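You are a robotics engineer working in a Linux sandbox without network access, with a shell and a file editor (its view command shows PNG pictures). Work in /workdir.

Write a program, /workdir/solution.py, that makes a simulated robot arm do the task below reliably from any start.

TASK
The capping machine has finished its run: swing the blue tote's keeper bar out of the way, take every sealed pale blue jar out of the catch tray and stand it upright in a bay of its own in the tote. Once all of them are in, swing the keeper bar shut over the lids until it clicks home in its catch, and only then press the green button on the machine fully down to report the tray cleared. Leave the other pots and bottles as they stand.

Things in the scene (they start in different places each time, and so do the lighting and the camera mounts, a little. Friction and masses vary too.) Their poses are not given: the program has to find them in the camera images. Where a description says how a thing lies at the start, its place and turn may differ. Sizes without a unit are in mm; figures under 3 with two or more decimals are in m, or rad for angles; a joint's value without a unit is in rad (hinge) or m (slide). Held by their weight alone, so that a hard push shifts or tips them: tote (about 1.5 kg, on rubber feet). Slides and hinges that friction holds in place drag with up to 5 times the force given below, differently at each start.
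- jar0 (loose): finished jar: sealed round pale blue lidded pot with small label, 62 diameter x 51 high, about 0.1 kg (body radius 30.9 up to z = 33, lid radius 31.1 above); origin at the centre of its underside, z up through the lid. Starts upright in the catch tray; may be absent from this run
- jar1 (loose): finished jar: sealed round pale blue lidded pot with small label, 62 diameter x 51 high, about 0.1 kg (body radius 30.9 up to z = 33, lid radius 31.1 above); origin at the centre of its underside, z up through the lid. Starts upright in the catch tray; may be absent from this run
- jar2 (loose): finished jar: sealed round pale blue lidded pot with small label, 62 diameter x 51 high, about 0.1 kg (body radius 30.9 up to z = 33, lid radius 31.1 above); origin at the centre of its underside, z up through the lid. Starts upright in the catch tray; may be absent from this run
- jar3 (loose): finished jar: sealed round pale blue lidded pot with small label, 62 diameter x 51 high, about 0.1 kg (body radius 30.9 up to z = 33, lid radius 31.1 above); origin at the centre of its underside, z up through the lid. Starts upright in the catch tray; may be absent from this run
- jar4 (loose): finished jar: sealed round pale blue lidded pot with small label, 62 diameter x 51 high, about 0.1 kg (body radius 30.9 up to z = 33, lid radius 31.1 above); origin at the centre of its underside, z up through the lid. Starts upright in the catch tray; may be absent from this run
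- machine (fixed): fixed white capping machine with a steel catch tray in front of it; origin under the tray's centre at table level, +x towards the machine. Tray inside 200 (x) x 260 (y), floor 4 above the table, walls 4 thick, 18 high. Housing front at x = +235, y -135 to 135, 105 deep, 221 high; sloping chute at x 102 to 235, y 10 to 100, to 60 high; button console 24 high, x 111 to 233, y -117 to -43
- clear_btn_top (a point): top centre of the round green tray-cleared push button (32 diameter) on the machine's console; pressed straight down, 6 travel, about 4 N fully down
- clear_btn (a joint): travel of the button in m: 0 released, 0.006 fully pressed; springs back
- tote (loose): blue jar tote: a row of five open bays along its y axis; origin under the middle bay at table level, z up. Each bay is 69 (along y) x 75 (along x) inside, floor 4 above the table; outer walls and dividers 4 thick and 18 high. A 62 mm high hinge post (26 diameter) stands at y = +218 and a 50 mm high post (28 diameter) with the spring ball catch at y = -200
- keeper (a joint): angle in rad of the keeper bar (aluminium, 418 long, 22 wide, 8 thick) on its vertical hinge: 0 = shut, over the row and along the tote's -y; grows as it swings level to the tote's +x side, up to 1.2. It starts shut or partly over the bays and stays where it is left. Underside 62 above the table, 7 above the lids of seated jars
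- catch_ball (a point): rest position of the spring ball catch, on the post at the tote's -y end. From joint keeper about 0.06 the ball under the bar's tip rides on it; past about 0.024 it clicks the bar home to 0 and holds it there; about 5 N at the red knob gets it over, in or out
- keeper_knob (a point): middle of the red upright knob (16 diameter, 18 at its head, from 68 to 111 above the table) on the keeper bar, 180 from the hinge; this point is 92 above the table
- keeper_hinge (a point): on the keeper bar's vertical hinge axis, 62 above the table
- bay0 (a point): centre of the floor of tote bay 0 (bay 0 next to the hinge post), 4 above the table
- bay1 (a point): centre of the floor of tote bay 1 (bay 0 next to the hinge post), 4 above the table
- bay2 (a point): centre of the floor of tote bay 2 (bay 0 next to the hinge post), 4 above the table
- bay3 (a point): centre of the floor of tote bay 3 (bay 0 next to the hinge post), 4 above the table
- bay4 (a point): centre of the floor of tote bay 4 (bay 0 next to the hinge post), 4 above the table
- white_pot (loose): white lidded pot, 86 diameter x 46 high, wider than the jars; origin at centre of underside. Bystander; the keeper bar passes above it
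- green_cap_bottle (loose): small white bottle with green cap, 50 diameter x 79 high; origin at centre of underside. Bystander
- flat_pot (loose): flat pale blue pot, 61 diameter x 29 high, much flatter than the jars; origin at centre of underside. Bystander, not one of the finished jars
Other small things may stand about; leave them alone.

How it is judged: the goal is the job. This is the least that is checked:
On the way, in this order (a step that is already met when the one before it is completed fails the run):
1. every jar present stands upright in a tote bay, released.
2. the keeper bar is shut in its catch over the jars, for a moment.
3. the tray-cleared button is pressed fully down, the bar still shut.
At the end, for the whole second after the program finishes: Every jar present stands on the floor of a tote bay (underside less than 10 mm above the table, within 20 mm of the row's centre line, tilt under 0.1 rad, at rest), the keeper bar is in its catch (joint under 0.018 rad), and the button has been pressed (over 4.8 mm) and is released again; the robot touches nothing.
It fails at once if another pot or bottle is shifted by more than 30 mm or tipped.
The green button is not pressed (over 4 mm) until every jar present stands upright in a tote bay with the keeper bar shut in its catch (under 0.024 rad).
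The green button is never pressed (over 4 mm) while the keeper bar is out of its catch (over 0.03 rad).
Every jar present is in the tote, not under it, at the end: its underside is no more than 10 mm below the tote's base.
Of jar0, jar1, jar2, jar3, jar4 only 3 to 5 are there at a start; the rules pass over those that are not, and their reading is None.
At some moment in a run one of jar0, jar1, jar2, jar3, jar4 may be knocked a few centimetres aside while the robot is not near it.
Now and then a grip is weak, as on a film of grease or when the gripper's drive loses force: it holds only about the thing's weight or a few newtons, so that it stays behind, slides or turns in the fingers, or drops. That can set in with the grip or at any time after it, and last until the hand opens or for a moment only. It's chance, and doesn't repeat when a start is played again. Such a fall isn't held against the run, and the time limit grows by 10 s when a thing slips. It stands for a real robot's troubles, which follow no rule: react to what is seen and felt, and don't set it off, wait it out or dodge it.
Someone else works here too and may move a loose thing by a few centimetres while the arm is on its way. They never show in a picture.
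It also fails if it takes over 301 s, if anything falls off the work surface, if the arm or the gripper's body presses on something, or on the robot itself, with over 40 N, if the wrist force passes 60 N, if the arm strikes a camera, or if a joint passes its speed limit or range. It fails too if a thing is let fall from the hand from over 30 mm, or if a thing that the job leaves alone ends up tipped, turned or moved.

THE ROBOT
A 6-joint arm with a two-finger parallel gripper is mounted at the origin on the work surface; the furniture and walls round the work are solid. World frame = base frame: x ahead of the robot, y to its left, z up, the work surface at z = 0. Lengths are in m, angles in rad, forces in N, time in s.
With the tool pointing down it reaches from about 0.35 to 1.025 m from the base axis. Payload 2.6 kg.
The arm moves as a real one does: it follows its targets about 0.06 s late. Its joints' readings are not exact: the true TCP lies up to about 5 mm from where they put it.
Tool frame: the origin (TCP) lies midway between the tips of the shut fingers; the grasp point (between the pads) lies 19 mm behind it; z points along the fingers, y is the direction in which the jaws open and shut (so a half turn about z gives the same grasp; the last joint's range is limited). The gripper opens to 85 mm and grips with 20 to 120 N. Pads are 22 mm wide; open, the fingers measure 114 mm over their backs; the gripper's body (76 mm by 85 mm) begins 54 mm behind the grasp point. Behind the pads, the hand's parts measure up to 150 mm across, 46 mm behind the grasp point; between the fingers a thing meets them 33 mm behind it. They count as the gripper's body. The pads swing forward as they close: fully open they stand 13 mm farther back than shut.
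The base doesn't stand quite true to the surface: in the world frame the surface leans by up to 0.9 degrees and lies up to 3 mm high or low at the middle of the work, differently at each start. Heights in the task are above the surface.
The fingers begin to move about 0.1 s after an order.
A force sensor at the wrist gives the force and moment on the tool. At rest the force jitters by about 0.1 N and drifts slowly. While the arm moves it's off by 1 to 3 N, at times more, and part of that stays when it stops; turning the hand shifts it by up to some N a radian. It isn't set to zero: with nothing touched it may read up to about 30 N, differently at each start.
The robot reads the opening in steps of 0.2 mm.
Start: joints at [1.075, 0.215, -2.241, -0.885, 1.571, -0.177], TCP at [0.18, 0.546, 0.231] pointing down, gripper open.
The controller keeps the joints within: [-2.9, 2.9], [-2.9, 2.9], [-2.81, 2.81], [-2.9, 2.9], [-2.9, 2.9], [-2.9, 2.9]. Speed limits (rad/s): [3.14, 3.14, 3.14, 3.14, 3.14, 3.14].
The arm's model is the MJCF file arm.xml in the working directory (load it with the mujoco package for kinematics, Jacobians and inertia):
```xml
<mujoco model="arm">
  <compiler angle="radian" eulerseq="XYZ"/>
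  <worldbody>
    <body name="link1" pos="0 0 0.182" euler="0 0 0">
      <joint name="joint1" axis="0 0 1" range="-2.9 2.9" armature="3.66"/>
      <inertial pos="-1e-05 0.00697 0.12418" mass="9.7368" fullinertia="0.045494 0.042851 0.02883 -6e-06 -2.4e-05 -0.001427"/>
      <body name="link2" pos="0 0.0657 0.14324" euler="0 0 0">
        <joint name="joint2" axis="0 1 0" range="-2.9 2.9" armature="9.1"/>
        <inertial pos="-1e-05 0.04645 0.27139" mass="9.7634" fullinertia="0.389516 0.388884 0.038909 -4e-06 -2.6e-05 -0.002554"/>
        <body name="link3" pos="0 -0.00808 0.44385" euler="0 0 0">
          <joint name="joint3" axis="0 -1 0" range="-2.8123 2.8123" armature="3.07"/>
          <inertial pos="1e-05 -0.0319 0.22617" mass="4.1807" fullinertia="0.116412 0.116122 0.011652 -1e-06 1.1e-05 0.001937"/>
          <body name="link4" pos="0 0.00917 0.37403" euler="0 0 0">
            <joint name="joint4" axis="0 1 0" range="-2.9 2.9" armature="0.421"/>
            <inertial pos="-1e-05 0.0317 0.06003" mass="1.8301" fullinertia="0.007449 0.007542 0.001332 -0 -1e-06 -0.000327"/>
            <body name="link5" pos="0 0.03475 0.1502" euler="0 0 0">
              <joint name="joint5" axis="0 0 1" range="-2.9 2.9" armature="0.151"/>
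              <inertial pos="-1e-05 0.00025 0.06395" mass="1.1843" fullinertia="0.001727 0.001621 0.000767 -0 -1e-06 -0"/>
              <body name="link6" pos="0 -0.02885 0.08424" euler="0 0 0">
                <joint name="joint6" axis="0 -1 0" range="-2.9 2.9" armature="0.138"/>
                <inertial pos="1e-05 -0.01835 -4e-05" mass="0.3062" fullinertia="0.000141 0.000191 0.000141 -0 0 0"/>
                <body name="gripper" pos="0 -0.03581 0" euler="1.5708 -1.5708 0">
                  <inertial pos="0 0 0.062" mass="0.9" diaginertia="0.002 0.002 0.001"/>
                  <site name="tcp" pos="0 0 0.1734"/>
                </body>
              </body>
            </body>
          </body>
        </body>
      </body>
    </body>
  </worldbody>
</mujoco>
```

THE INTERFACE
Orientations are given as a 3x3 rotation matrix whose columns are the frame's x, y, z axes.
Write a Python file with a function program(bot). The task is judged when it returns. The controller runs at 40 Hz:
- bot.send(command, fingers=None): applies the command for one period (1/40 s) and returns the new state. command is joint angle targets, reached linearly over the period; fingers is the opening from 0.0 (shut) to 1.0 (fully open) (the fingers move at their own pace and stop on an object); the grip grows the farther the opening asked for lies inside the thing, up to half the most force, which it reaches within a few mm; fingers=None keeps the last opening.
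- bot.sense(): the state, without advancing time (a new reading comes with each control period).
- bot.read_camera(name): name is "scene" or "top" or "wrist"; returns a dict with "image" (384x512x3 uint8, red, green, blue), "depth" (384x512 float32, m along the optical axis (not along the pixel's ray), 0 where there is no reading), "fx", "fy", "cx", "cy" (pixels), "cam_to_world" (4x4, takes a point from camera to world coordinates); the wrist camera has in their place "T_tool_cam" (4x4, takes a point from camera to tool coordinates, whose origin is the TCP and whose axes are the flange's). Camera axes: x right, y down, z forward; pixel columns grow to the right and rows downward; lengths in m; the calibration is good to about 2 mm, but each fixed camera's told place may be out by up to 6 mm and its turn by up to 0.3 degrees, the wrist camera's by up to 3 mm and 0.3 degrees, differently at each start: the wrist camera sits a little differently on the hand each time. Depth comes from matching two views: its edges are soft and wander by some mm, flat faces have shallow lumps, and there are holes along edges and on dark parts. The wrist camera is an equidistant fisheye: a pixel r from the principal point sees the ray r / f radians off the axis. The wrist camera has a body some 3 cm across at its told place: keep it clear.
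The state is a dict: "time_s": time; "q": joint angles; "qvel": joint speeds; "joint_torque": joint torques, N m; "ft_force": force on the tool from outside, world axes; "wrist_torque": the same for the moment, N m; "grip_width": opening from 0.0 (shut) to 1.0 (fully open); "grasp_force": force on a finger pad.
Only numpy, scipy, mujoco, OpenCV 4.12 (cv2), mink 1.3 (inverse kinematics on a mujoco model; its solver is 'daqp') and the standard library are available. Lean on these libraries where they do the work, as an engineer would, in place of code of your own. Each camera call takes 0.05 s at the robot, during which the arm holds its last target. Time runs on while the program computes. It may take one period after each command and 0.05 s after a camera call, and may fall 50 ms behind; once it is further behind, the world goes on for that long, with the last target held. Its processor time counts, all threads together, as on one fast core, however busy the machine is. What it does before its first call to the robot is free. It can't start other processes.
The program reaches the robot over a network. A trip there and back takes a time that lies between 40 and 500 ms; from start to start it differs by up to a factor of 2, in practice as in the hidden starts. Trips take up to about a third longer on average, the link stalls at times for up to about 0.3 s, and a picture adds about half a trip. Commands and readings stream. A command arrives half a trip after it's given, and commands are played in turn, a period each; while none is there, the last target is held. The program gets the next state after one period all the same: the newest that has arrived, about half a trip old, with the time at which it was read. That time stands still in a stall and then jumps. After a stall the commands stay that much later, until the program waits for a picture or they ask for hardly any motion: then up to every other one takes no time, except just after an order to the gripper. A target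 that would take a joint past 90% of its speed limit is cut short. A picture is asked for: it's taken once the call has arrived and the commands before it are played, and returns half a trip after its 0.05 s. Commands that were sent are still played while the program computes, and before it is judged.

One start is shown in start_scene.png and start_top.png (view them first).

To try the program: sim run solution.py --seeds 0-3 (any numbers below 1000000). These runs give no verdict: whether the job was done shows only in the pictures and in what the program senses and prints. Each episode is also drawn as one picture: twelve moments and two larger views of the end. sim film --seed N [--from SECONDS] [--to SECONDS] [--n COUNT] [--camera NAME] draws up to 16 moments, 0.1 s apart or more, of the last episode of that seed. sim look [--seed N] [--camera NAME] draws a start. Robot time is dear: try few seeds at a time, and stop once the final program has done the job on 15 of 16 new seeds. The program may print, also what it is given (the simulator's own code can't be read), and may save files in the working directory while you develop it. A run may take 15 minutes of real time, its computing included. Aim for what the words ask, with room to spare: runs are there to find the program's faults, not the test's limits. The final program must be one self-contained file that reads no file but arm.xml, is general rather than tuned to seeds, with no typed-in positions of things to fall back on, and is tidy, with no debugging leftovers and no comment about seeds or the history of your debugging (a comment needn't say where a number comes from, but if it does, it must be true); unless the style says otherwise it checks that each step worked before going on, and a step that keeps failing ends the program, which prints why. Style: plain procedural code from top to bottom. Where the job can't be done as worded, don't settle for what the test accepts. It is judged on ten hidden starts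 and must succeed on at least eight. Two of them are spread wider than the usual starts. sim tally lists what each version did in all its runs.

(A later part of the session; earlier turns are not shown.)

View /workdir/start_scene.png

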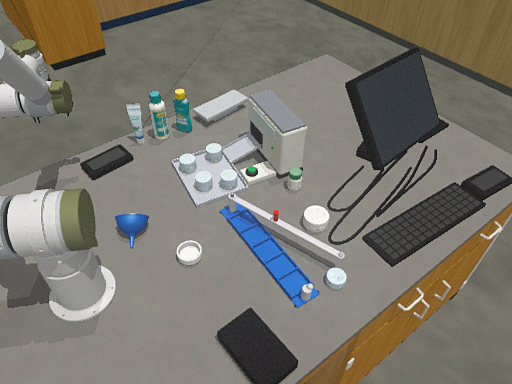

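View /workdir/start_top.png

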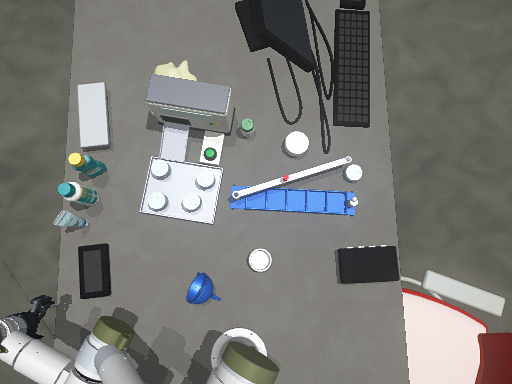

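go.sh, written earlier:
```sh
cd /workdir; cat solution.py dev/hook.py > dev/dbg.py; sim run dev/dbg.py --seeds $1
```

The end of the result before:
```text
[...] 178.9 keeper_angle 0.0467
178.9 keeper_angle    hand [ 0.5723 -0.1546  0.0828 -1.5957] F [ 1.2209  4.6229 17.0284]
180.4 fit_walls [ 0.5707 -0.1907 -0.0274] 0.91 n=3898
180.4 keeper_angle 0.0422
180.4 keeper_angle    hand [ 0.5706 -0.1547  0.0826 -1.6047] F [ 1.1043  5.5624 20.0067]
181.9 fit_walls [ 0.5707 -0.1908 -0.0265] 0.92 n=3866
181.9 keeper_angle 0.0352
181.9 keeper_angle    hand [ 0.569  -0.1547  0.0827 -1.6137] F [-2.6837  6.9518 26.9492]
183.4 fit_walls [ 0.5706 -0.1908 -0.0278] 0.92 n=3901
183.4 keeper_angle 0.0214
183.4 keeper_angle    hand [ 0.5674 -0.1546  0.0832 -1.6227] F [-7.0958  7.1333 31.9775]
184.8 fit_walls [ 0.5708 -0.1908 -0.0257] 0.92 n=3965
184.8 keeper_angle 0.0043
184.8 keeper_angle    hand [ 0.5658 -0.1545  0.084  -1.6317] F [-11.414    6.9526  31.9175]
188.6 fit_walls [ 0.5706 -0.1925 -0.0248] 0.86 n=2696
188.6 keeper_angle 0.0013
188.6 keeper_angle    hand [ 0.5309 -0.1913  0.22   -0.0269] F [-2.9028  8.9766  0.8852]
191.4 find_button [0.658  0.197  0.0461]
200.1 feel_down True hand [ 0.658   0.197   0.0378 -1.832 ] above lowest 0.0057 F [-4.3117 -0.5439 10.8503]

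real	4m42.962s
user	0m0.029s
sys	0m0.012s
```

```bash
cd /workdir; cat > dev/lg.py <<'E'
import sys,pickle;sys.path.insert(0,'.')
from solution import *
np.set_printoptions(precision=4,suppress=True,linewidth=200)
D=pickle.load(open('dev/r_%s.pkl'%sys.argv[1],'rb'));L=np.array(D['log']);a,b,k=map(float,sys.argv[2:5]);r=SimpleNamespace(table=D['table'])
for l in L[(L[:,0]>=a)&(L[:,0]<=b)][::int(k)]: print('%.2f'%l[0],l[1:5],'z %.4f'%tool_frame(r,l[10:])[2,3],l[5:8].round(1),'w %.1f g %.1f'%(l[8]*1e3,l[9]))
E
python dev/lg.py 365819 96 98.6 4; echo; python dev/lg.py 365819 74.3 80.6 10;echo; python dev/lg.py 365819 193.5 200.5 14; python dev/show.py 365819 95 98.1 106.1 35.1 80.5 141.8 >/dev/null
```

View /workdir/dev/m.png

```text
96.00 [ 0.5846  0.3816  0.044  -1.246 ] z 0.0525 [-4.7  7.   1.5] w 77.0 g 0.0
96.11 [ 0.5846  0.3816  0.0369 -1.246 ] z 0.0436 [-4.5  6.8  1.4] w 77.0 g 0.0
96.20 [ 0.5846  0.3816  0.0308 -1.246 ] z 0.0367 [-3.9  7.3  1.3] w 77.0 g 0.0
96.30 [ 0.5846  0.3816  0.0262 -1.246 ] z 0.0302 [-4.5  6.7  1. ] w 77.0 g 0.0
96.41 [ 0.5846  0.3816  0.0235 -1.246 ] z 0.0253 [-4.8  6.9  1.1] w 77.0 g 0.0
96.50 [ 0.5846  0.3816  0.0224 -1.246 ] z 0.0230 [-4.7  6.7  1.2] w 77.0 g 0.0
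96.61 [ 0.5846  0.3816  0.0223 -1.246 ] z 0.0222 [-4.9  6.9  0.9] w 77.0 g 0.0
96.70 [ 0.5846  0.3816  0.0223 -1.246 ] z 0.0224 [-4.7  7.1  1.3] w 77.0 g 0.0
96.80 [ 0.5846  0.3816  0.0223 -1.246 ] z 0.0223 [-5.   7.   0.9] w 69.0 g 0.0
96.90 [ 0.5846  0.3816  0.0223 -1.246 ] z 0.0235 [-4.2  7.2  2. ] w 60.3 g 65.1
97.01 [ 0.5846  0.3816  0.0223 -1.246 ] z 0.0229 [-4.6  7.2  2.7] w 60.3 g 65.5
97.10 [ 0.5846  0.3816  0.0223 -1.246 ] z 0.0229 [-4.6  7.1  2.8] w 60.3 g 65.6
97.20 [ 0.5846  0.3816  0.0223 -1.246 ] z 0.0224 [-4.4  7.   0.6] w 61.7 g 3.6
97.30 [ 0.5846  0.3816  0.0224 -1.246 ] z 0.0227 [-4.4  7.   1.4] w 61.7 g 1.6
97.41 [ 0.5846  0.3816  0.0262 -1.246 ] z 0.0226 [-4.6  7.   1.2] w 61.7 g 1.3
97.51 [ 0.5846  0.3816  0.0362 -1.246 ] z 0.0227 [-4.4  6.7 -0.7] w 61.7 g 1.8
97.61 [ 0.5846  0.3816  0.0451 -1.246 ] z 0.0333 [-4.8  6.5  0. ] w 61.7 g 1.0
97.71 [ 0.5846  0.3816  0.0473 -1.246 ] z 0.0476 [-4.3  7.1  3. ] w 61.5 g 1.5
97.80 [ 0.5846  0.3816  0.0473 -1.246 ] z 0.0509 [-10.4   4.1  20.6] w 50.1 g 9.9
97.91 [ 0.5846  0.3816  0.0473 -1.246 ] z 0.0524 [-9.7  5.2 24. ] w 40.2 g 11.4
98.01 [ 0.5846  0.3816  0.0473 -1.246 ] z 0.0524 [-10.1   4.8  25. ] w 40.2 g 11.9
98.05 [ 0.5846  0.3816  0.0473 -1.246 ] z 0.0524 [-10.2   4.9  25.1] w 40.2 g 11.9
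98.05 [ 0.5846  0.3816  0.0473 -1.246 ] z 0.0524 [-10.2   4.9  25.1] w 40.2 g 11.9
98.31 [ 0.5846  0.3816  0.0473 -1.246 ] z 0.0524 [-10.2   5.   25. ] w 40.2 g 11.8
98.41 [ 0.5846  0.3816  0.0473 -1.246 ] z 0.0524 [-10.2   4.9  24.9] w 40.2 g 11.8
98.51 [ 0.5846  0.3816  0.0473 -1.246 ] z 0.0524 [-10.1   5.   25. ] w 40.2 g 11.8

74.32 [ 0.5121  0.3299  0.0225 -1.6836] z 0.0232 [-4.9  7.4  3.2] w 60.3 g 65.5
74.57 [ 0.5121  0.3299  0.0225 -1.6836] z 0.0230 [-6.   6.7  4.2] w 60.3 g 66.0
74.82 [ 0.5121  0.3299  0.0247 -1.6836] z 0.0230 [-6.   6.7  4. ] w 60.3 g 66.0
75.07 [ 0.5121  0.3299  0.0464 -1.6836] z 0.0367 [-5.4  7.5  1.2] w 60.3 g 65.7
75.32 [ 0.5121  0.3299  0.0475 -1.6836] z 0.0485 [-6.3  6.3 -1.2] w 61.3 g 17.5
75.57 [ 0.5121  0.3299  0.0475 -1.6836] z 0.0490 [-5.7  7.2  0.5] w 61.3 g 16.7
75.82 [ 0.5121  0.3299  0.0475 -1.6836] z 0.0486 [-5.7  7.1 -0.4] w 61.3 g 16.7
76.44 [ 0.5121  0.3299  0.0476 -1.6836] z 0.0474 [-5.6  7.1 -0.2] w 61.3 g 16.7
76.69 [ 0.5121  0.3299  0.0655 -1.6836] z 0.0518 [-7.5  6.9 -2. ] w 61.3 g 16.1
76.95 [ 0.5119  0.3278  0.0655 -1.6833] z 0.0656 [-5.4  6.5 -0.1] w 60.1 g 67.7
77.20 [ 0.5105  0.313   0.0655 -1.681 ] z 0.0633 [-5.8  6.9 -0.4] w 60.1 g 67.7
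77.44 [ 0.5074  0.2785  0.0655 -1.6755] z 0.0651 [-5.5  7.8  0.2] w 60.1 g 67.7
77.70 [ 0.5024  0.2237  0.0655 -1.6669] z 0.0657 [-5.4  8.  -0.9] w 60.1 g 67.7
77.94 [ 0.496   0.1533  0.0655 -1.6558] z 0.0660 [-6.2  6.4  0.4] w 60.1 g 67.8
78.20 [ 0.4889  0.0751  0.0655 -1.6434] z 0.0662 [-5.9  6.2 -1. ] w 60.1 g 67.8
78.45 [ 0.482  -0.0018  0.0655 -1.6313] z 0.0670 [-5.9  6.3 -0.5] w 60.1 g 67.8
78.69 [ 0.476  -0.0682  0.0655 -1.6208] z 0.0678 [-6.3  6.4 -0.1] w 60.1 g 67.8
78.95 [ 0.4715 -0.1172  0.0655 -1.6131] z 0.0682 [-5.   5.7  0.8] w 60.1 g 67.8
79.20 [ 0.469  -0.1455  0.0655 -1.6086] z 0.0676 [-7.   7.2 -0.4] w 60.1 g 67.8
79.44 [ 0.4681 -0.1554  0.0655 -1.6071] z 0.0675 [-5.4  6.6  0. ] w 60.1 g 67.8
79.70 [ 0.4683 -0.1562  0.0657 -1.6069] z 0.0663 [-5.8  7.   0.2] w 60.1 g 67.8
79.94 [ 0.4993 -0.1748  0.0657 -1.6012] z 0.0650 [-6.3  7.4 -0.5] w 60.1 g 67.8
80.20 [ 0.5259 -0.1907  0.0657 -1.5964] z 0.0663 [-4.   5.1  0.1] w 60.1 g 67.8

193.51 [ 0.658   0.197   0.0511 -1.832 ] z 0.0503 [-5.9  7.3  1.1] w 0.0 g 0.0
193.99 [ 0.658   0.197   0.0511 -1.832 ] z 0.0506 [-5.9  7.   1. ] w 0.0 g 0.0
194.72 [ 0.658   0.197   0.0497 -1.832 ] z 0.0510 [-6.   7.   1.1] w 0.0 g 0.0
195.30 [ 0.658   0.197   0.0483 -1.832 ] z 0.0490 [-6.   7.3  0.9] w 0.0 g 0.0
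195.94 [ 0.658   0.197   0.0469 -1.832 ] z 0.0473 [-6.   7.   1.1] w 0.0 g 0.0
196.54 [ 0.658   0.197   0.0455 -1.832 ] z 0.0458 [-5.7  7.3  0.9] w 0.0 g 0.0
197.21 [ 0.658   0.197   0.0441 -1.832 ] z 0.0447 [-5.8  7.2  1.2] w 0.0 g 0.0
197.80 [ 0.658   0.197   0.0427 -1.832 ] z 0.0434 [-5.6  7.3  2.9] w 0.0 g 0.8
198.41 [ 0.658   0.197   0.0413 -1.832 ] z 0.0420 [-6.   7.   3.3] w -0.0 g 1.1
198.99 [ 0.658   0.197   0.0399 -1.832 ] z 0.0406 [-5.1  7.8  4. ] w 0.0 g 1.4
199.61 [ 0.658   0.197   0.0385 -1.832 ] z 0.0392 [-4.3  7.6  4.7] w 0.0 g 1.7
200.19 [ 0.658   0.197   0.0378 -1.832 ] z 0.0383 [-10.2   6.4  12. ] w 0.0 g 5.3
```

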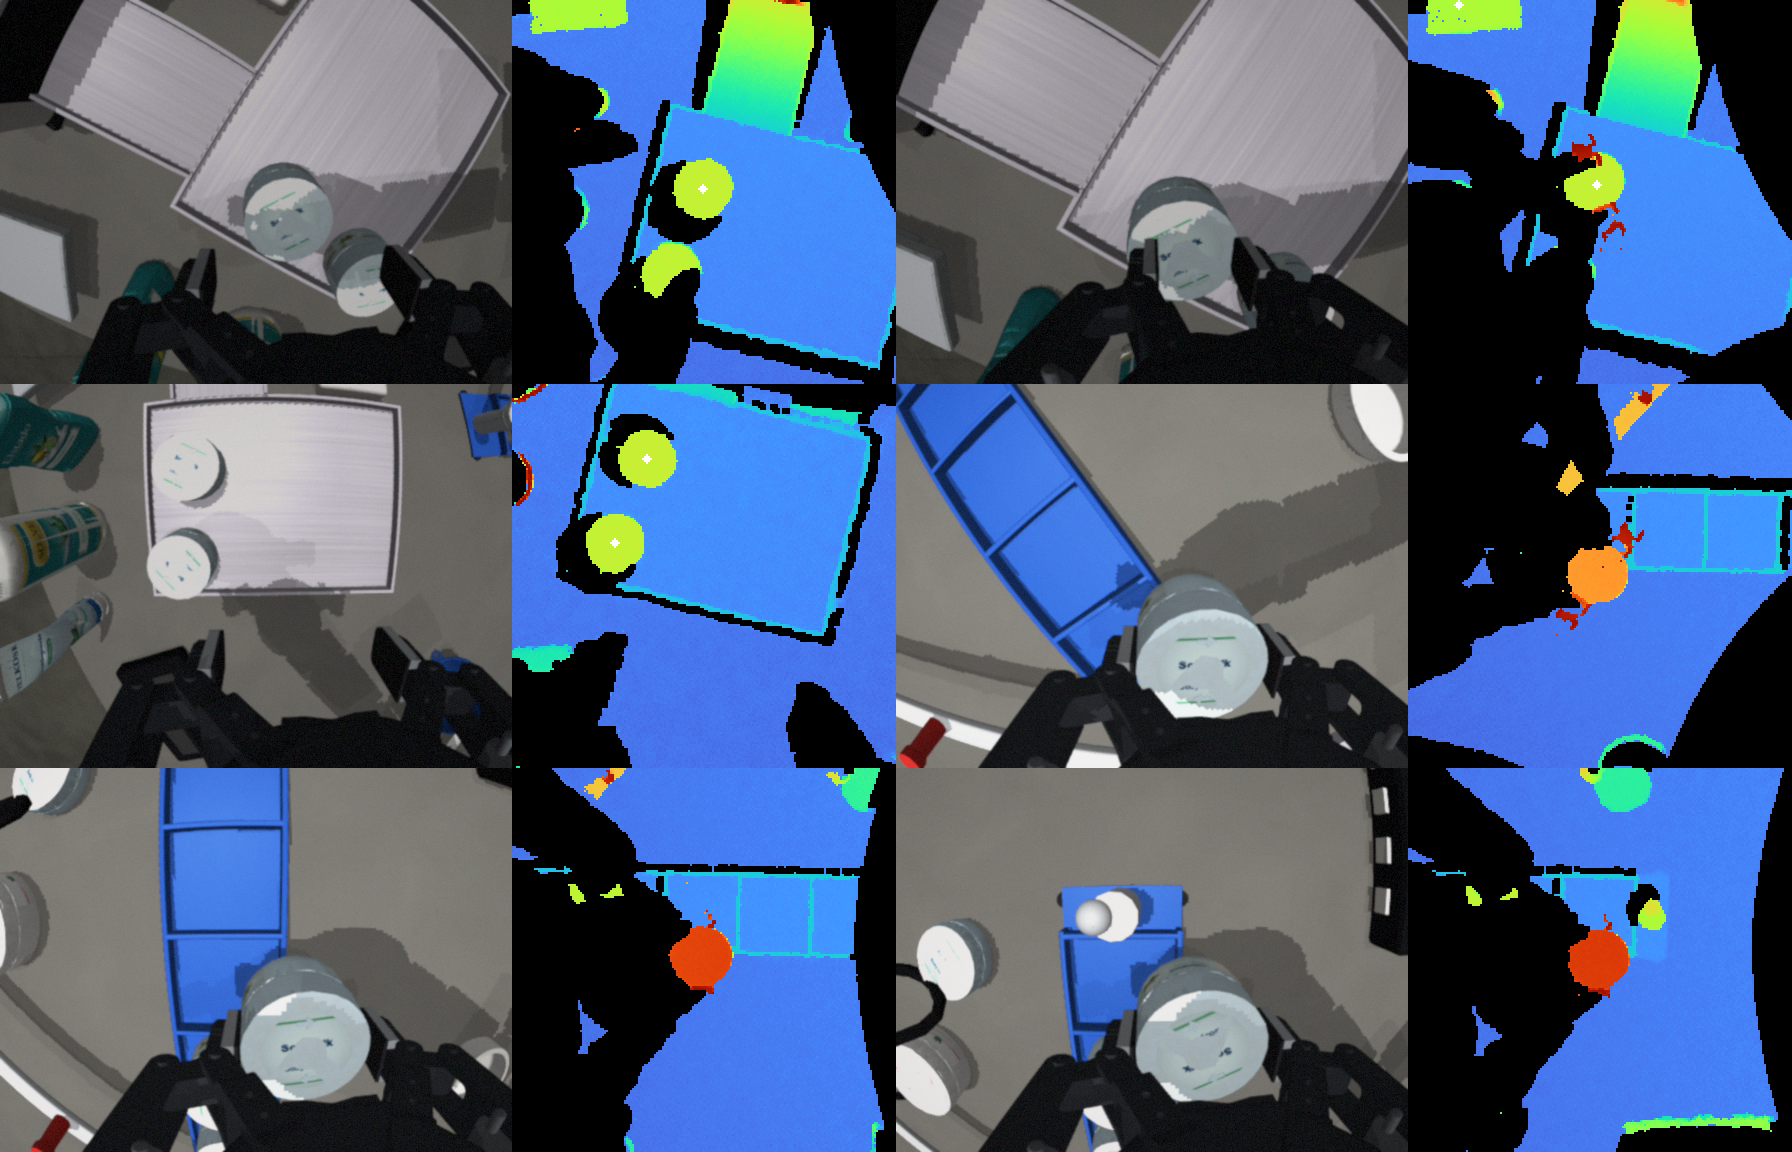

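```bash
cd /workdir; PYTHONPATH=dev python - <<'E'
from ed import edit
edit(("highest_within(rig, 0.06) - 0.02)","highest_within(rig, 0.05) - 0.02)"),
('''mode="nearest")
''','''mode="nearest")
    under[distance(routes, start) < 0.022] = WALL_TOP       # backing off a neighbour is free
'''),
("BAYS[bay] - [0.045, 0]","BAYS[bay] - [0.05, 0]"),
("    set_opening(rig, 0.04, 0.7)\n    if abs(rig.state[\"grip_width\"] * FULL_OPENING - 2 * JAR_RADIUS) > 0.008:","    set_opening(rig, JAR_SQUEEZE, 0.6)\n    if hand_is_empty(rig):"),
('''    if rig.state["grip_width"] * FULL_OPENING < 0.045:
        return None''','''    if hand_is_empty(rig):
        return None'''),
('''        if not move(rig, xy, yaw=facing, speed=0.17, force_limit=12):
            return
        if rig.state["grip_width"] * FULL_OPENING < 0.045:
''','''        if not move(rig, xy, yaw=facing, speed=0.15, force_limit=12) or hand_is_empty(rig):
'''),
("def check_hand(rig):",'''def hand_is_empty(rig):
    return rig.state["grip_width"] * FULL_OPENING < JAR_SQUEEZE + 0.002


def check_hand(rig):'''),
("JAR_OPENING = 0.077\n","JAR_OPENING = 0.077\nJAR_SQUEEZE = 0.052\n"),
('''def settle(rig):
    """Wait for the arm to come to rest on its target."""
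    hold(rig, 0.2)
    for _ in range(40):''','''def settle(rig, patience=0.8):
    """Wait for the arm to come to rest on its target."""
    hold(rig, 0.2)
    for _ in range(round(patience / PERIOD)):'''),
("def look(rig):","def look(rig, patience=0.5):"),
('''    settle(rig)
    picture =''','''    settle(rig, patience)
    picture ='''),
('''        view = look(rig)
        tote = fit_tote(view, rig.tote)
        seen''','''        view = look(rig, patience=0)
        tote = fit_tote(view, rig.tote)
        seen'''))
E
rm dev/r_*; time sh dev/go.sh 0-3
```

```text
seed 0: ran (34.51 s, 1.22 s of it while the program computed)
  peaks (forces smoothed over 0.04 s; joint_speed as a share of its limit): {'wrist_N': 8.66, 'joint_speed': 0.67}
  printed:
    keeper open at 0.84 rad
    25 s: 0 of 3 jars in the tote
    stopped: the hand cannot reach [ 0.397 -0.015  0.062 -1.533]
    log 367039
seed 1: ran (64.88 s, 2.38 s of it while the program computed)
  peaks (forces smoothed over 0.04 s; joint_speed as a share of its limit): {'wrist_N': 11.83, 'joint_speed': 0.66}; upsets: ['jar3 knocked at 40.0 s']
  printed:
    keeper open at 0.85 rad
    23 s: 0 of 4 jars in the tote
    43 s: 1 of 4 jars in the tote
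    the jar has slipped out of the hand
    55 s: 1 of 4 jars in the tote
    stopped: the hand cannot reach [ 0.391  0.006  0.059 -1.584]
    log 383492
seed 2: ran (144.52 s, 4.63 s of it while the program computed)
  peaks (forces smoothed over 0.04 s; joint_speed as a share of its limit): {'wrist_N': 34.3, 'joint_speed': 0.68}; upsets: ['tote was moved 19 mm at 3.8 s', 'jar4 knocked at 60.7 s']
  printed:
    keeper open at 0.83 rad
    23 s: 0 of 4 jars in the tote
    43 s: 1 of 4 jars in the tote
    64 s: 2 of 4 jars in the tote
    86 s: 3 of 4 jars in the tote
    110 s: 4 of 4 jars in the tote
    keeper shut at 0.000 rad
    button pressed to its stop, 6.9 mm down
    tray cleared and reported
    log 349038
seed 3: ran (146.77 s, 4.87 s of it while the program computed)
  peaks (forces smoothed over 0.04 s; joint_speed as a share of its limit): {'wrist_N': 28.76, 'joint_speed': 0.67}; upsets: ['tote was moved 25 mm at 3.6 s', 'jar4 knocked at 33.3 s']
  printed:
    keeper open at 0.83 rad
    23 s: 0 of 4 jars in the tote
    44 s: 1 of 4 jars in the tote
    64 s: 2 of 4 jars in the tote
    88 s: 3 of 4 jars in the tote
    111 s: 4 of 4 jars in the tote
    keeper shut at 0.009 rad
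    button pressed to its stop, 9.0 mm down
    tray cleared and reported
    log 347266
seed 0 drawn, picture: /workdir/pics/film_14_0.png
seed 1 drawn, picture: /workdir/pics/film_14_1.png
seed 2 drawn, picture: /workdir/pics/film_14_2.png
seed 3 drawn, picture: /workdir/pics/film_14_3.png
4 run

real	3m2.257s
user	0m0.030s
sys	0m0.018s
```

```bash
cd /workdir; cat > dev/reach.py <<'E'
import sys;sys.path.insert(0,'.')
from solution import *
np.set_printoptions(precision=3,suppress=True)
for h in (.015,.05,.08,.14,.22):
    rig=SimpleNamespace(bot=SimpleNamespace(send=lambda *a:None),q=np.array([1.075,.215,-2.241,-.885,1.571,-.177]),table=np.eye(4),opening=0)
    for p in np.linspace([.18,.546,.23,1.25],[.6,0,h,0],50): command(rig,p)
    try:
        for x in np.arange(.6,.2,-.002):
            command(rig,np.array([x,0,h,0]))
            if abs(x-.45)<1e-4: print('   ',rig.q)
    except RuntimeError: print(h,rig.hand,rig.q)
E
python dev/reach.py; for k in 347266 349038; do grep -v -e plan_grip -e 'bay_of None' dev/r_$k.txt | awk '$1<16 || $1>110 || /plan_carry/'|grep -v 'keeper_angle 0.0[3-9]'; done; grep plan_carry dev/r_3[68]*.txt
```

```bash
cd /workdir; for s in $(seq 12 41); do sim look --seed $s --camera top; done | sed 's/picture: //' > dev/l.txt; python -c "
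import cv2,numpy as np
I=[cv2.putText(cv2.imread(f.strip())[60:340,70:430].copy(),str(12+i),(5,20),0,.7,(0,0,255),2) for i,f in enumerate(open('dev/l.txt'))]
cv2.imwrite('dev/m.png',np.vstack([np.hstack(I[i:i+5]) for i in range(0,30,5)]))"
```

View /workdir/dev/m.png

```text
    [-0.228  0.912 -2.634 -1.975  1.571 -0.228]
0.015 [0.382 0.    0.015 0.   ] [-0.269  1.131 -2.809 -2.369  1.571 -0.269]
    [-0.228  0.755 -2.658 -1.842  1.571 -0.228]
0.05 [0.394 0.    0.05  0.   ] [-0.261  0.888 -2.812 -2.129  1.571 -0.261]
    [-0.228  0.612 -2.666 -1.707  1.571 -0.228]
0.08 [0.4  0.   0.08 0.  ] [-0.257  0.682 -2.807 -1.918  1.571 -0.257]
    [-0.228  0.32  -2.649 -1.398  1.571 -0.228]
0.14 [0.39 0.   0.14 0.  ] [-0.263  0.281 -2.81  -1.52   1.571 -0.263]
    [-0.228 -0.009 -2.561 -0.982  1.571 -0.228]
0.22 [0.324 0.    0.22  0.   ] [-0.319 -0.43  -2.81  -0.809  1.571 -0.319]
0.0 find_button None
0.0 find_button [0.613  0.099  0.0369]
0.0 find_button [0.613  0.099  0.0369]
6.0 fit_walls [ 0.5003 -0.2581 -0.0545] 0.98 n=5087
9.3 fit_walls [ 0.4975 -0.2581 -0.053 ] 0.99 n=5211
9.3 calibrate_wrist_camera [-0.0001 -0.0014] [ 0.0175  0.0048  0.9998 -0.008 ]
11.7 fit_walls [ 0.4981 -0.2586 -0.055 ] 0.96 n=3696
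11.7 keeper_angle 0.4194
11.7 keeper_angle    hand [ 0.4711 -0.279   0.22   -0.0521] F [ 4.095  -1.0465  0.0341]
11.7 free_swing 0.8700
29.7 plan_carry [0.4273 0.1586] [ 0.452 -0.156] [ 0.4522 -0.1831] 0.030 0.029
49.7 plan_carry [0.5043 0.2113] [ 0.404 -0.188] [ 0.4485 -0.2556] 0.029 0.030
70.5 plan_carry [0.558  0.3048] [ 0.356 -0.284] [ 0.4441 -0.3284] 0.029 0.030
94.2 plan_carry [0.4858 0.3271] [ 0.388 -0.316] [ 0.4405 -0.4014] 0.029 0.034
111.3 bay_of 3 [-0.001  0.001] top 0.0580 tilt 0.007 flat True
111.3 bay_of 1 [-0.0012 -0.0019] top 0.0570 tilt 0.009 flat True
111.3 bay_of 4 [-0.0003  0.0004] top 0.0583 tilt 0.003 flat True
111.3 bay_of 2 [-0.0004 -0.0004] top 0.0575 tilt 0.001 flat True
113.7 fit_walls [ 0.4981 -0.2591 -0.0537] 0.91 n=3154
113.7 keeper_angle 0.8344
113.7 keeper_angle    hand [ 0.4582 -0.257   0.22   -0.0543] F [ 4.2267 -0.7434  0.0037]
122.4 fit_walls [ 0.4988 -0.2572 -0.0529] 0.94 n=3328
122.4 keeper_angle    hand [ 0.5119 -0.2214  0.087  -1.5595] F [ 2.8952 -0.2877  3.1651]
122.9 fit_walls [ 0.4988 -0.2574 -0.054 ] 0.94 n=3335
122.9 keeper_angle    hand [ 0.5119 -0.2213  0.086  -1.5595] F [ 2.1353  1.9707 15.0647]
123.4 fit_walls [ 0.4988 -0.2574 -0.0538] 0.94 n=3305
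123.4 keeper_angle    hand [ 0.5102 -0.2212  0.0858 -1.5685] F [ 1.9117  2.1687 12.4204]
123.9 fit_walls [ 0.4988 -0.2573 -0.0536] 0.94 n=3357
123.9 keeper_angle    hand [ 0.5086 -0.2209  0.0854 -1.5775] F [ 2.3236 -0.0565 10.8232]
124.3 fit_walls [ 0.4988 -0.2572 -0.053 ] 0.94 n=3362
124.3 keeper_angle    hand [ 0.5086 -0.2209  0.0849 -1.5775] F [ 2.1046  1.1252 14.1684]
124.8 fit_walls [ 0.4988 -0.2571 -0.0529] 0.94 n=3289
124.8 keeper_angle    hand [ 0.507  -0.2207  0.0846 -1.5865] F [ 2.1951 -2.9151 12.5091]
125.3 fit_walls [ 0.4988 -0.2571 -0.0521] 0.94 n=3396
125.3 keeper_angle    hand [ 0.5054 -0.2208  0.0842 -1.5955] F [ 3.2182 -3.7921 13.56  ]
125.9 fit_walls [ 0.4986 -0.2571 -0.0526] 0.94 n=3403
125.9 keeper_angle    hand [ 0.5038 -0.221   0.0839 -1.6045] F [ 6.5071 -3.6099 12.3774]
126.4 fit_walls [ 0.4986 -0.2573 -0.0523] 0.95 n=3415
126.4 keeper_angle    hand [ 0.5022 -0.2211  0.0835 -1.6135] F [ 8.7941 -3.1012 13.0178]
126.9 fit_walls [ 0.4987 -0.2571 -0.0525] 0.94 n=3545
126.9 keeper_angle    hand [ 0.5005 -0.2211  0.0831 -1.6225] F [ 8.7605 -2.5531 14.7516]
127.5 fit_walls [ 0.4986 -0.2571 -0.0519] 0.94 n=3496
127.5 keeper_angle    hand [ 0.4989 -0.2211  0.0829 -1.6315] F [ 6.7986 -1.6693 17.0354]
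128.0 fit_walls [ 0.4986 -0.2569 -0.0542] 0.94 n=3643
128.0 keeper_angle 0.0227
128.0 keeper_angle    hand [ 0.4973 -0.2211  0.0828 -1.6405] F [ 3.1544 -0.1891 22.3127]
128.5 fit_walls [ 0.4985 -0.2571 -0.0553] 0.94 n=3791
128.5 keeper_angle 0.0113
128.5 keeper_angle    hand [ 0.4957 -0.2209  0.0831 -1.6495] F [-0.9255  1.0948 28.4633]
132.6 fit_walls [ 0.4979 -0.2591 -0.0548] 0.90 n=2900
132.6 keeper_angle 0.0091
132.6 keeper_angle    hand [ 0.4582 -0.2569  0.22   -0.0537] F [ 4.255  -0.9043  0.213 ]
135.5 find_button [0.6155 0.1015 0.0456]
143.9 feel_down True hand [ 0.6155  0.1015  0.0366 -1.9277] above lowest 0.0050 F [-4.9964  0.6398 12.971 ]
0.0 find_button [0.617 0.169 0.038]
0.0 find_button [0.617 0.169 0.038]
5.7 fit_walls [ 0.5245 -0.1776 -0.0734] 0.96 n=4467
9.1 fit_walls [ 0.52   -0.1724 -0.0743] 0.98 n=4973
9.1 calibrate_wrist_camera [ 0.0024 -0.0024] [ 0.0083  0.0103  0.9999 -0.0027]
11.5 fit_walls [ 0.522  -0.176  -0.0738] 0.94 n=3645
11.5 keeper_angle 0.2920
11.5 keeper_angle    hand [ 0.4679 -0.1569  0.22   -0.0709] F [ -1.0798  -3.7089 -11.8322]
11.5 free_swing 0.8700
29.7 plan_carry [0.4132 0.159 ] [0.42  0.132] [ 0.4772 -0.0992] 0.030 0.031
49.6 plan_carry [0.5198 0.1757] [ 0.42  -0.076] [ 0.472  -0.1722] 0.051 0.030
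70.8 plan_carry [0.4587 0.2435] [ 0.42  -0.172] [ 0.4663 -0.2449] 0.030 0.030
93.5 plan_carry [0.5212 0.3364] [ 0.42  -0.252] [ 0.4609 -0.3174] 0.031 0.031
110.4 bay_of 4 [ 0.0012 -0.0007] top 0.0587 tilt 0.019 flat True
110.4 bay_of 1 [ 0.0009 -0.002 ] top 0.0565 tilt 0.014 flat True
110.4 bay_of 2 [-0.0049  0.0038] top 0.0572 tilt 0.009 flat True
110.4 bay_of 3 [ 0.0012 -0.0007] top 0.0580 tilt 0.018 flat True
112.6 fit_walls [ 0.5221 -0.1759 -0.073 ] 0.91 n=3096
112.6 keeper_angle 0.8311
112.6 keeper_angle    hand [ 0.4817 -0.1729  0.22   -0.0735] F [ -1.3068  -3.3265 -12.0359]
121.2 fit_walls [ 0.5221 -0.1743 -0.0727] 0.91 n=3416
121.2 keeper_angle    hand [ 0.5366 -0.1385  0.087  -1.5788] F [-2.227  -2.1263 -8.8713]
121.7 fit_walls [ 0.5221 -0.1742 -0.0708] 0.91 n=3335
121.7 keeper_angle    hand [ 0.5366 -0.1384  0.086  -1.5788] F [-3.5953 -0.6277  1.6471]
122.2 fit_walls [ 0.5221 -0.1741 -0.072 ] 0.91 n=3316
122.2 keeper_angle    hand [ 0.5349 -0.1383  0.0857 -1.5878] F [-3.6659 -0.5282 -0.7306]
122.8 fit_walls [ 0.5221 -0.1742 -0.0711] 0.91 n=3379
122.8 keeper_angle    hand [ 0.5333 -0.1381  0.0852 -1.5968] F [-2.6386 -2.1948 -1.0587]
123.2 fit_walls [ 0.5221 -0.1743 -0.0717] 0.91 n=3395
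123.2 keeper_angle    hand [ 0.5333 -0.1381  0.0847 -1.5968] F [-3.6138 -1.4471  2.2976]
123.7 fit_walls [ 0.5221 -0.1742 -0.0725] 0.91 n=3446
123.7 keeper_angle    hand [ 0.5317 -0.138   0.0845 -1.6058] F [-2.4944 -4.3371  1.0963]
124.2 fit_walls [ 0.522  -0.1742 -0.0712] 0.91 n=3524
124.2 keeper_angle    hand [ 0.5301 -0.138   0.0841 -1.6148] F [-2.2723 -6.9956  1.3943]
124.7 fit_walls [ 0.522  -0.1742 -0.0719] 0.92 n=3558
124.7 keeper_angle    hand [ 0.5285 -0.1382  0.0838 -1.6238] F [ 1.1201 -7.1707  0.0402]
125.2 fit_walls [ 0.5219 -0.1742 -0.0734] 0.91 n=3607
125.2 keeper_angle    hand [ 0.5268 -0.1384  0.0834 -1.6328] F [ 3.9465 -6.3106 -0.453 ]
125.7 fit_walls [ 0.522  -0.1742 -0.0726] 0.92 n=3675
125.7 keeper_angle    hand [ 0.5252 -0.1385  0.0829 -1.6418] F [ 5.6473 -5.2174  0.4886]
126.2 fit_walls [ 0.5219 -0.1739 -0.0722] 0.92 n=3671
126.2 keeper_angle    hand [ 0.5236 -0.1385  0.0826 -1.6508] F [ 3.3678 -4.2093  4.7207]
126.7 fit_walls [ 0.5219 -0.174  -0.0716] 0.92 n=3775
126.7 keeper_angle 0.0291
126.7 keeper_angle    hand [ 0.5219 -0.1385  0.0825 -1.6598] F [ 0.473  -3.4358  8.9026]
127.2 fit_walls [ 0.522  -0.1742 -0.0725] 0.93 n=3705
127.2 keeper_angle 0.0191
127.2 keeper_angle    hand [ 0.5203 -0.1384  0.0826 -1.6688] F [-3.0632 -2.5635 15.2894]
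127.6 fit_walls [ 0.5221 -0.1742 -0.0725] 0.93 n=3716
127.6 keeper_angle 0.0096
127.6 keeper_angle    hand [ 0.5187 -0.1382  0.0832 -1.6778] F [-6.3077 -1.88   22.1654]
131.3 fit_walls [ 0.5217 -0.1764 -0.0741] 0.88 n=2902
131.3 keeper_angle 0.0002
131.3 keeper_angle    hand [ 0.4822 -0.173   0.22   -0.073 ] F [ -1.0765  -3.4547 -11.7898]
133.8 find_button [0.617  0.166  0.0456]
141.6 feel_down True hand [ 0.617   0.166   0.0387 -1.5708] above lowest 0.0071 F [-7.6908 -1.3603 15.9631]
dev/r_367039.txt:31.4 plan_carry [0.4915 0.1536] [ 0.372 -0.06 ] [ 0.404  -0.1978] 0.044 0.044
dev/r_383492.txt:29.4 plan_carry [0.476  0.1525] [0.452 0.036] [ 0.4779 -0.1009] 0.029 0.030
dev/r_383492.txt:61.7 plan_carry [0.5729 0.1762] [ 0.372 -0.012] [ 0.4769 -0.1739] 0.041 0.042
```

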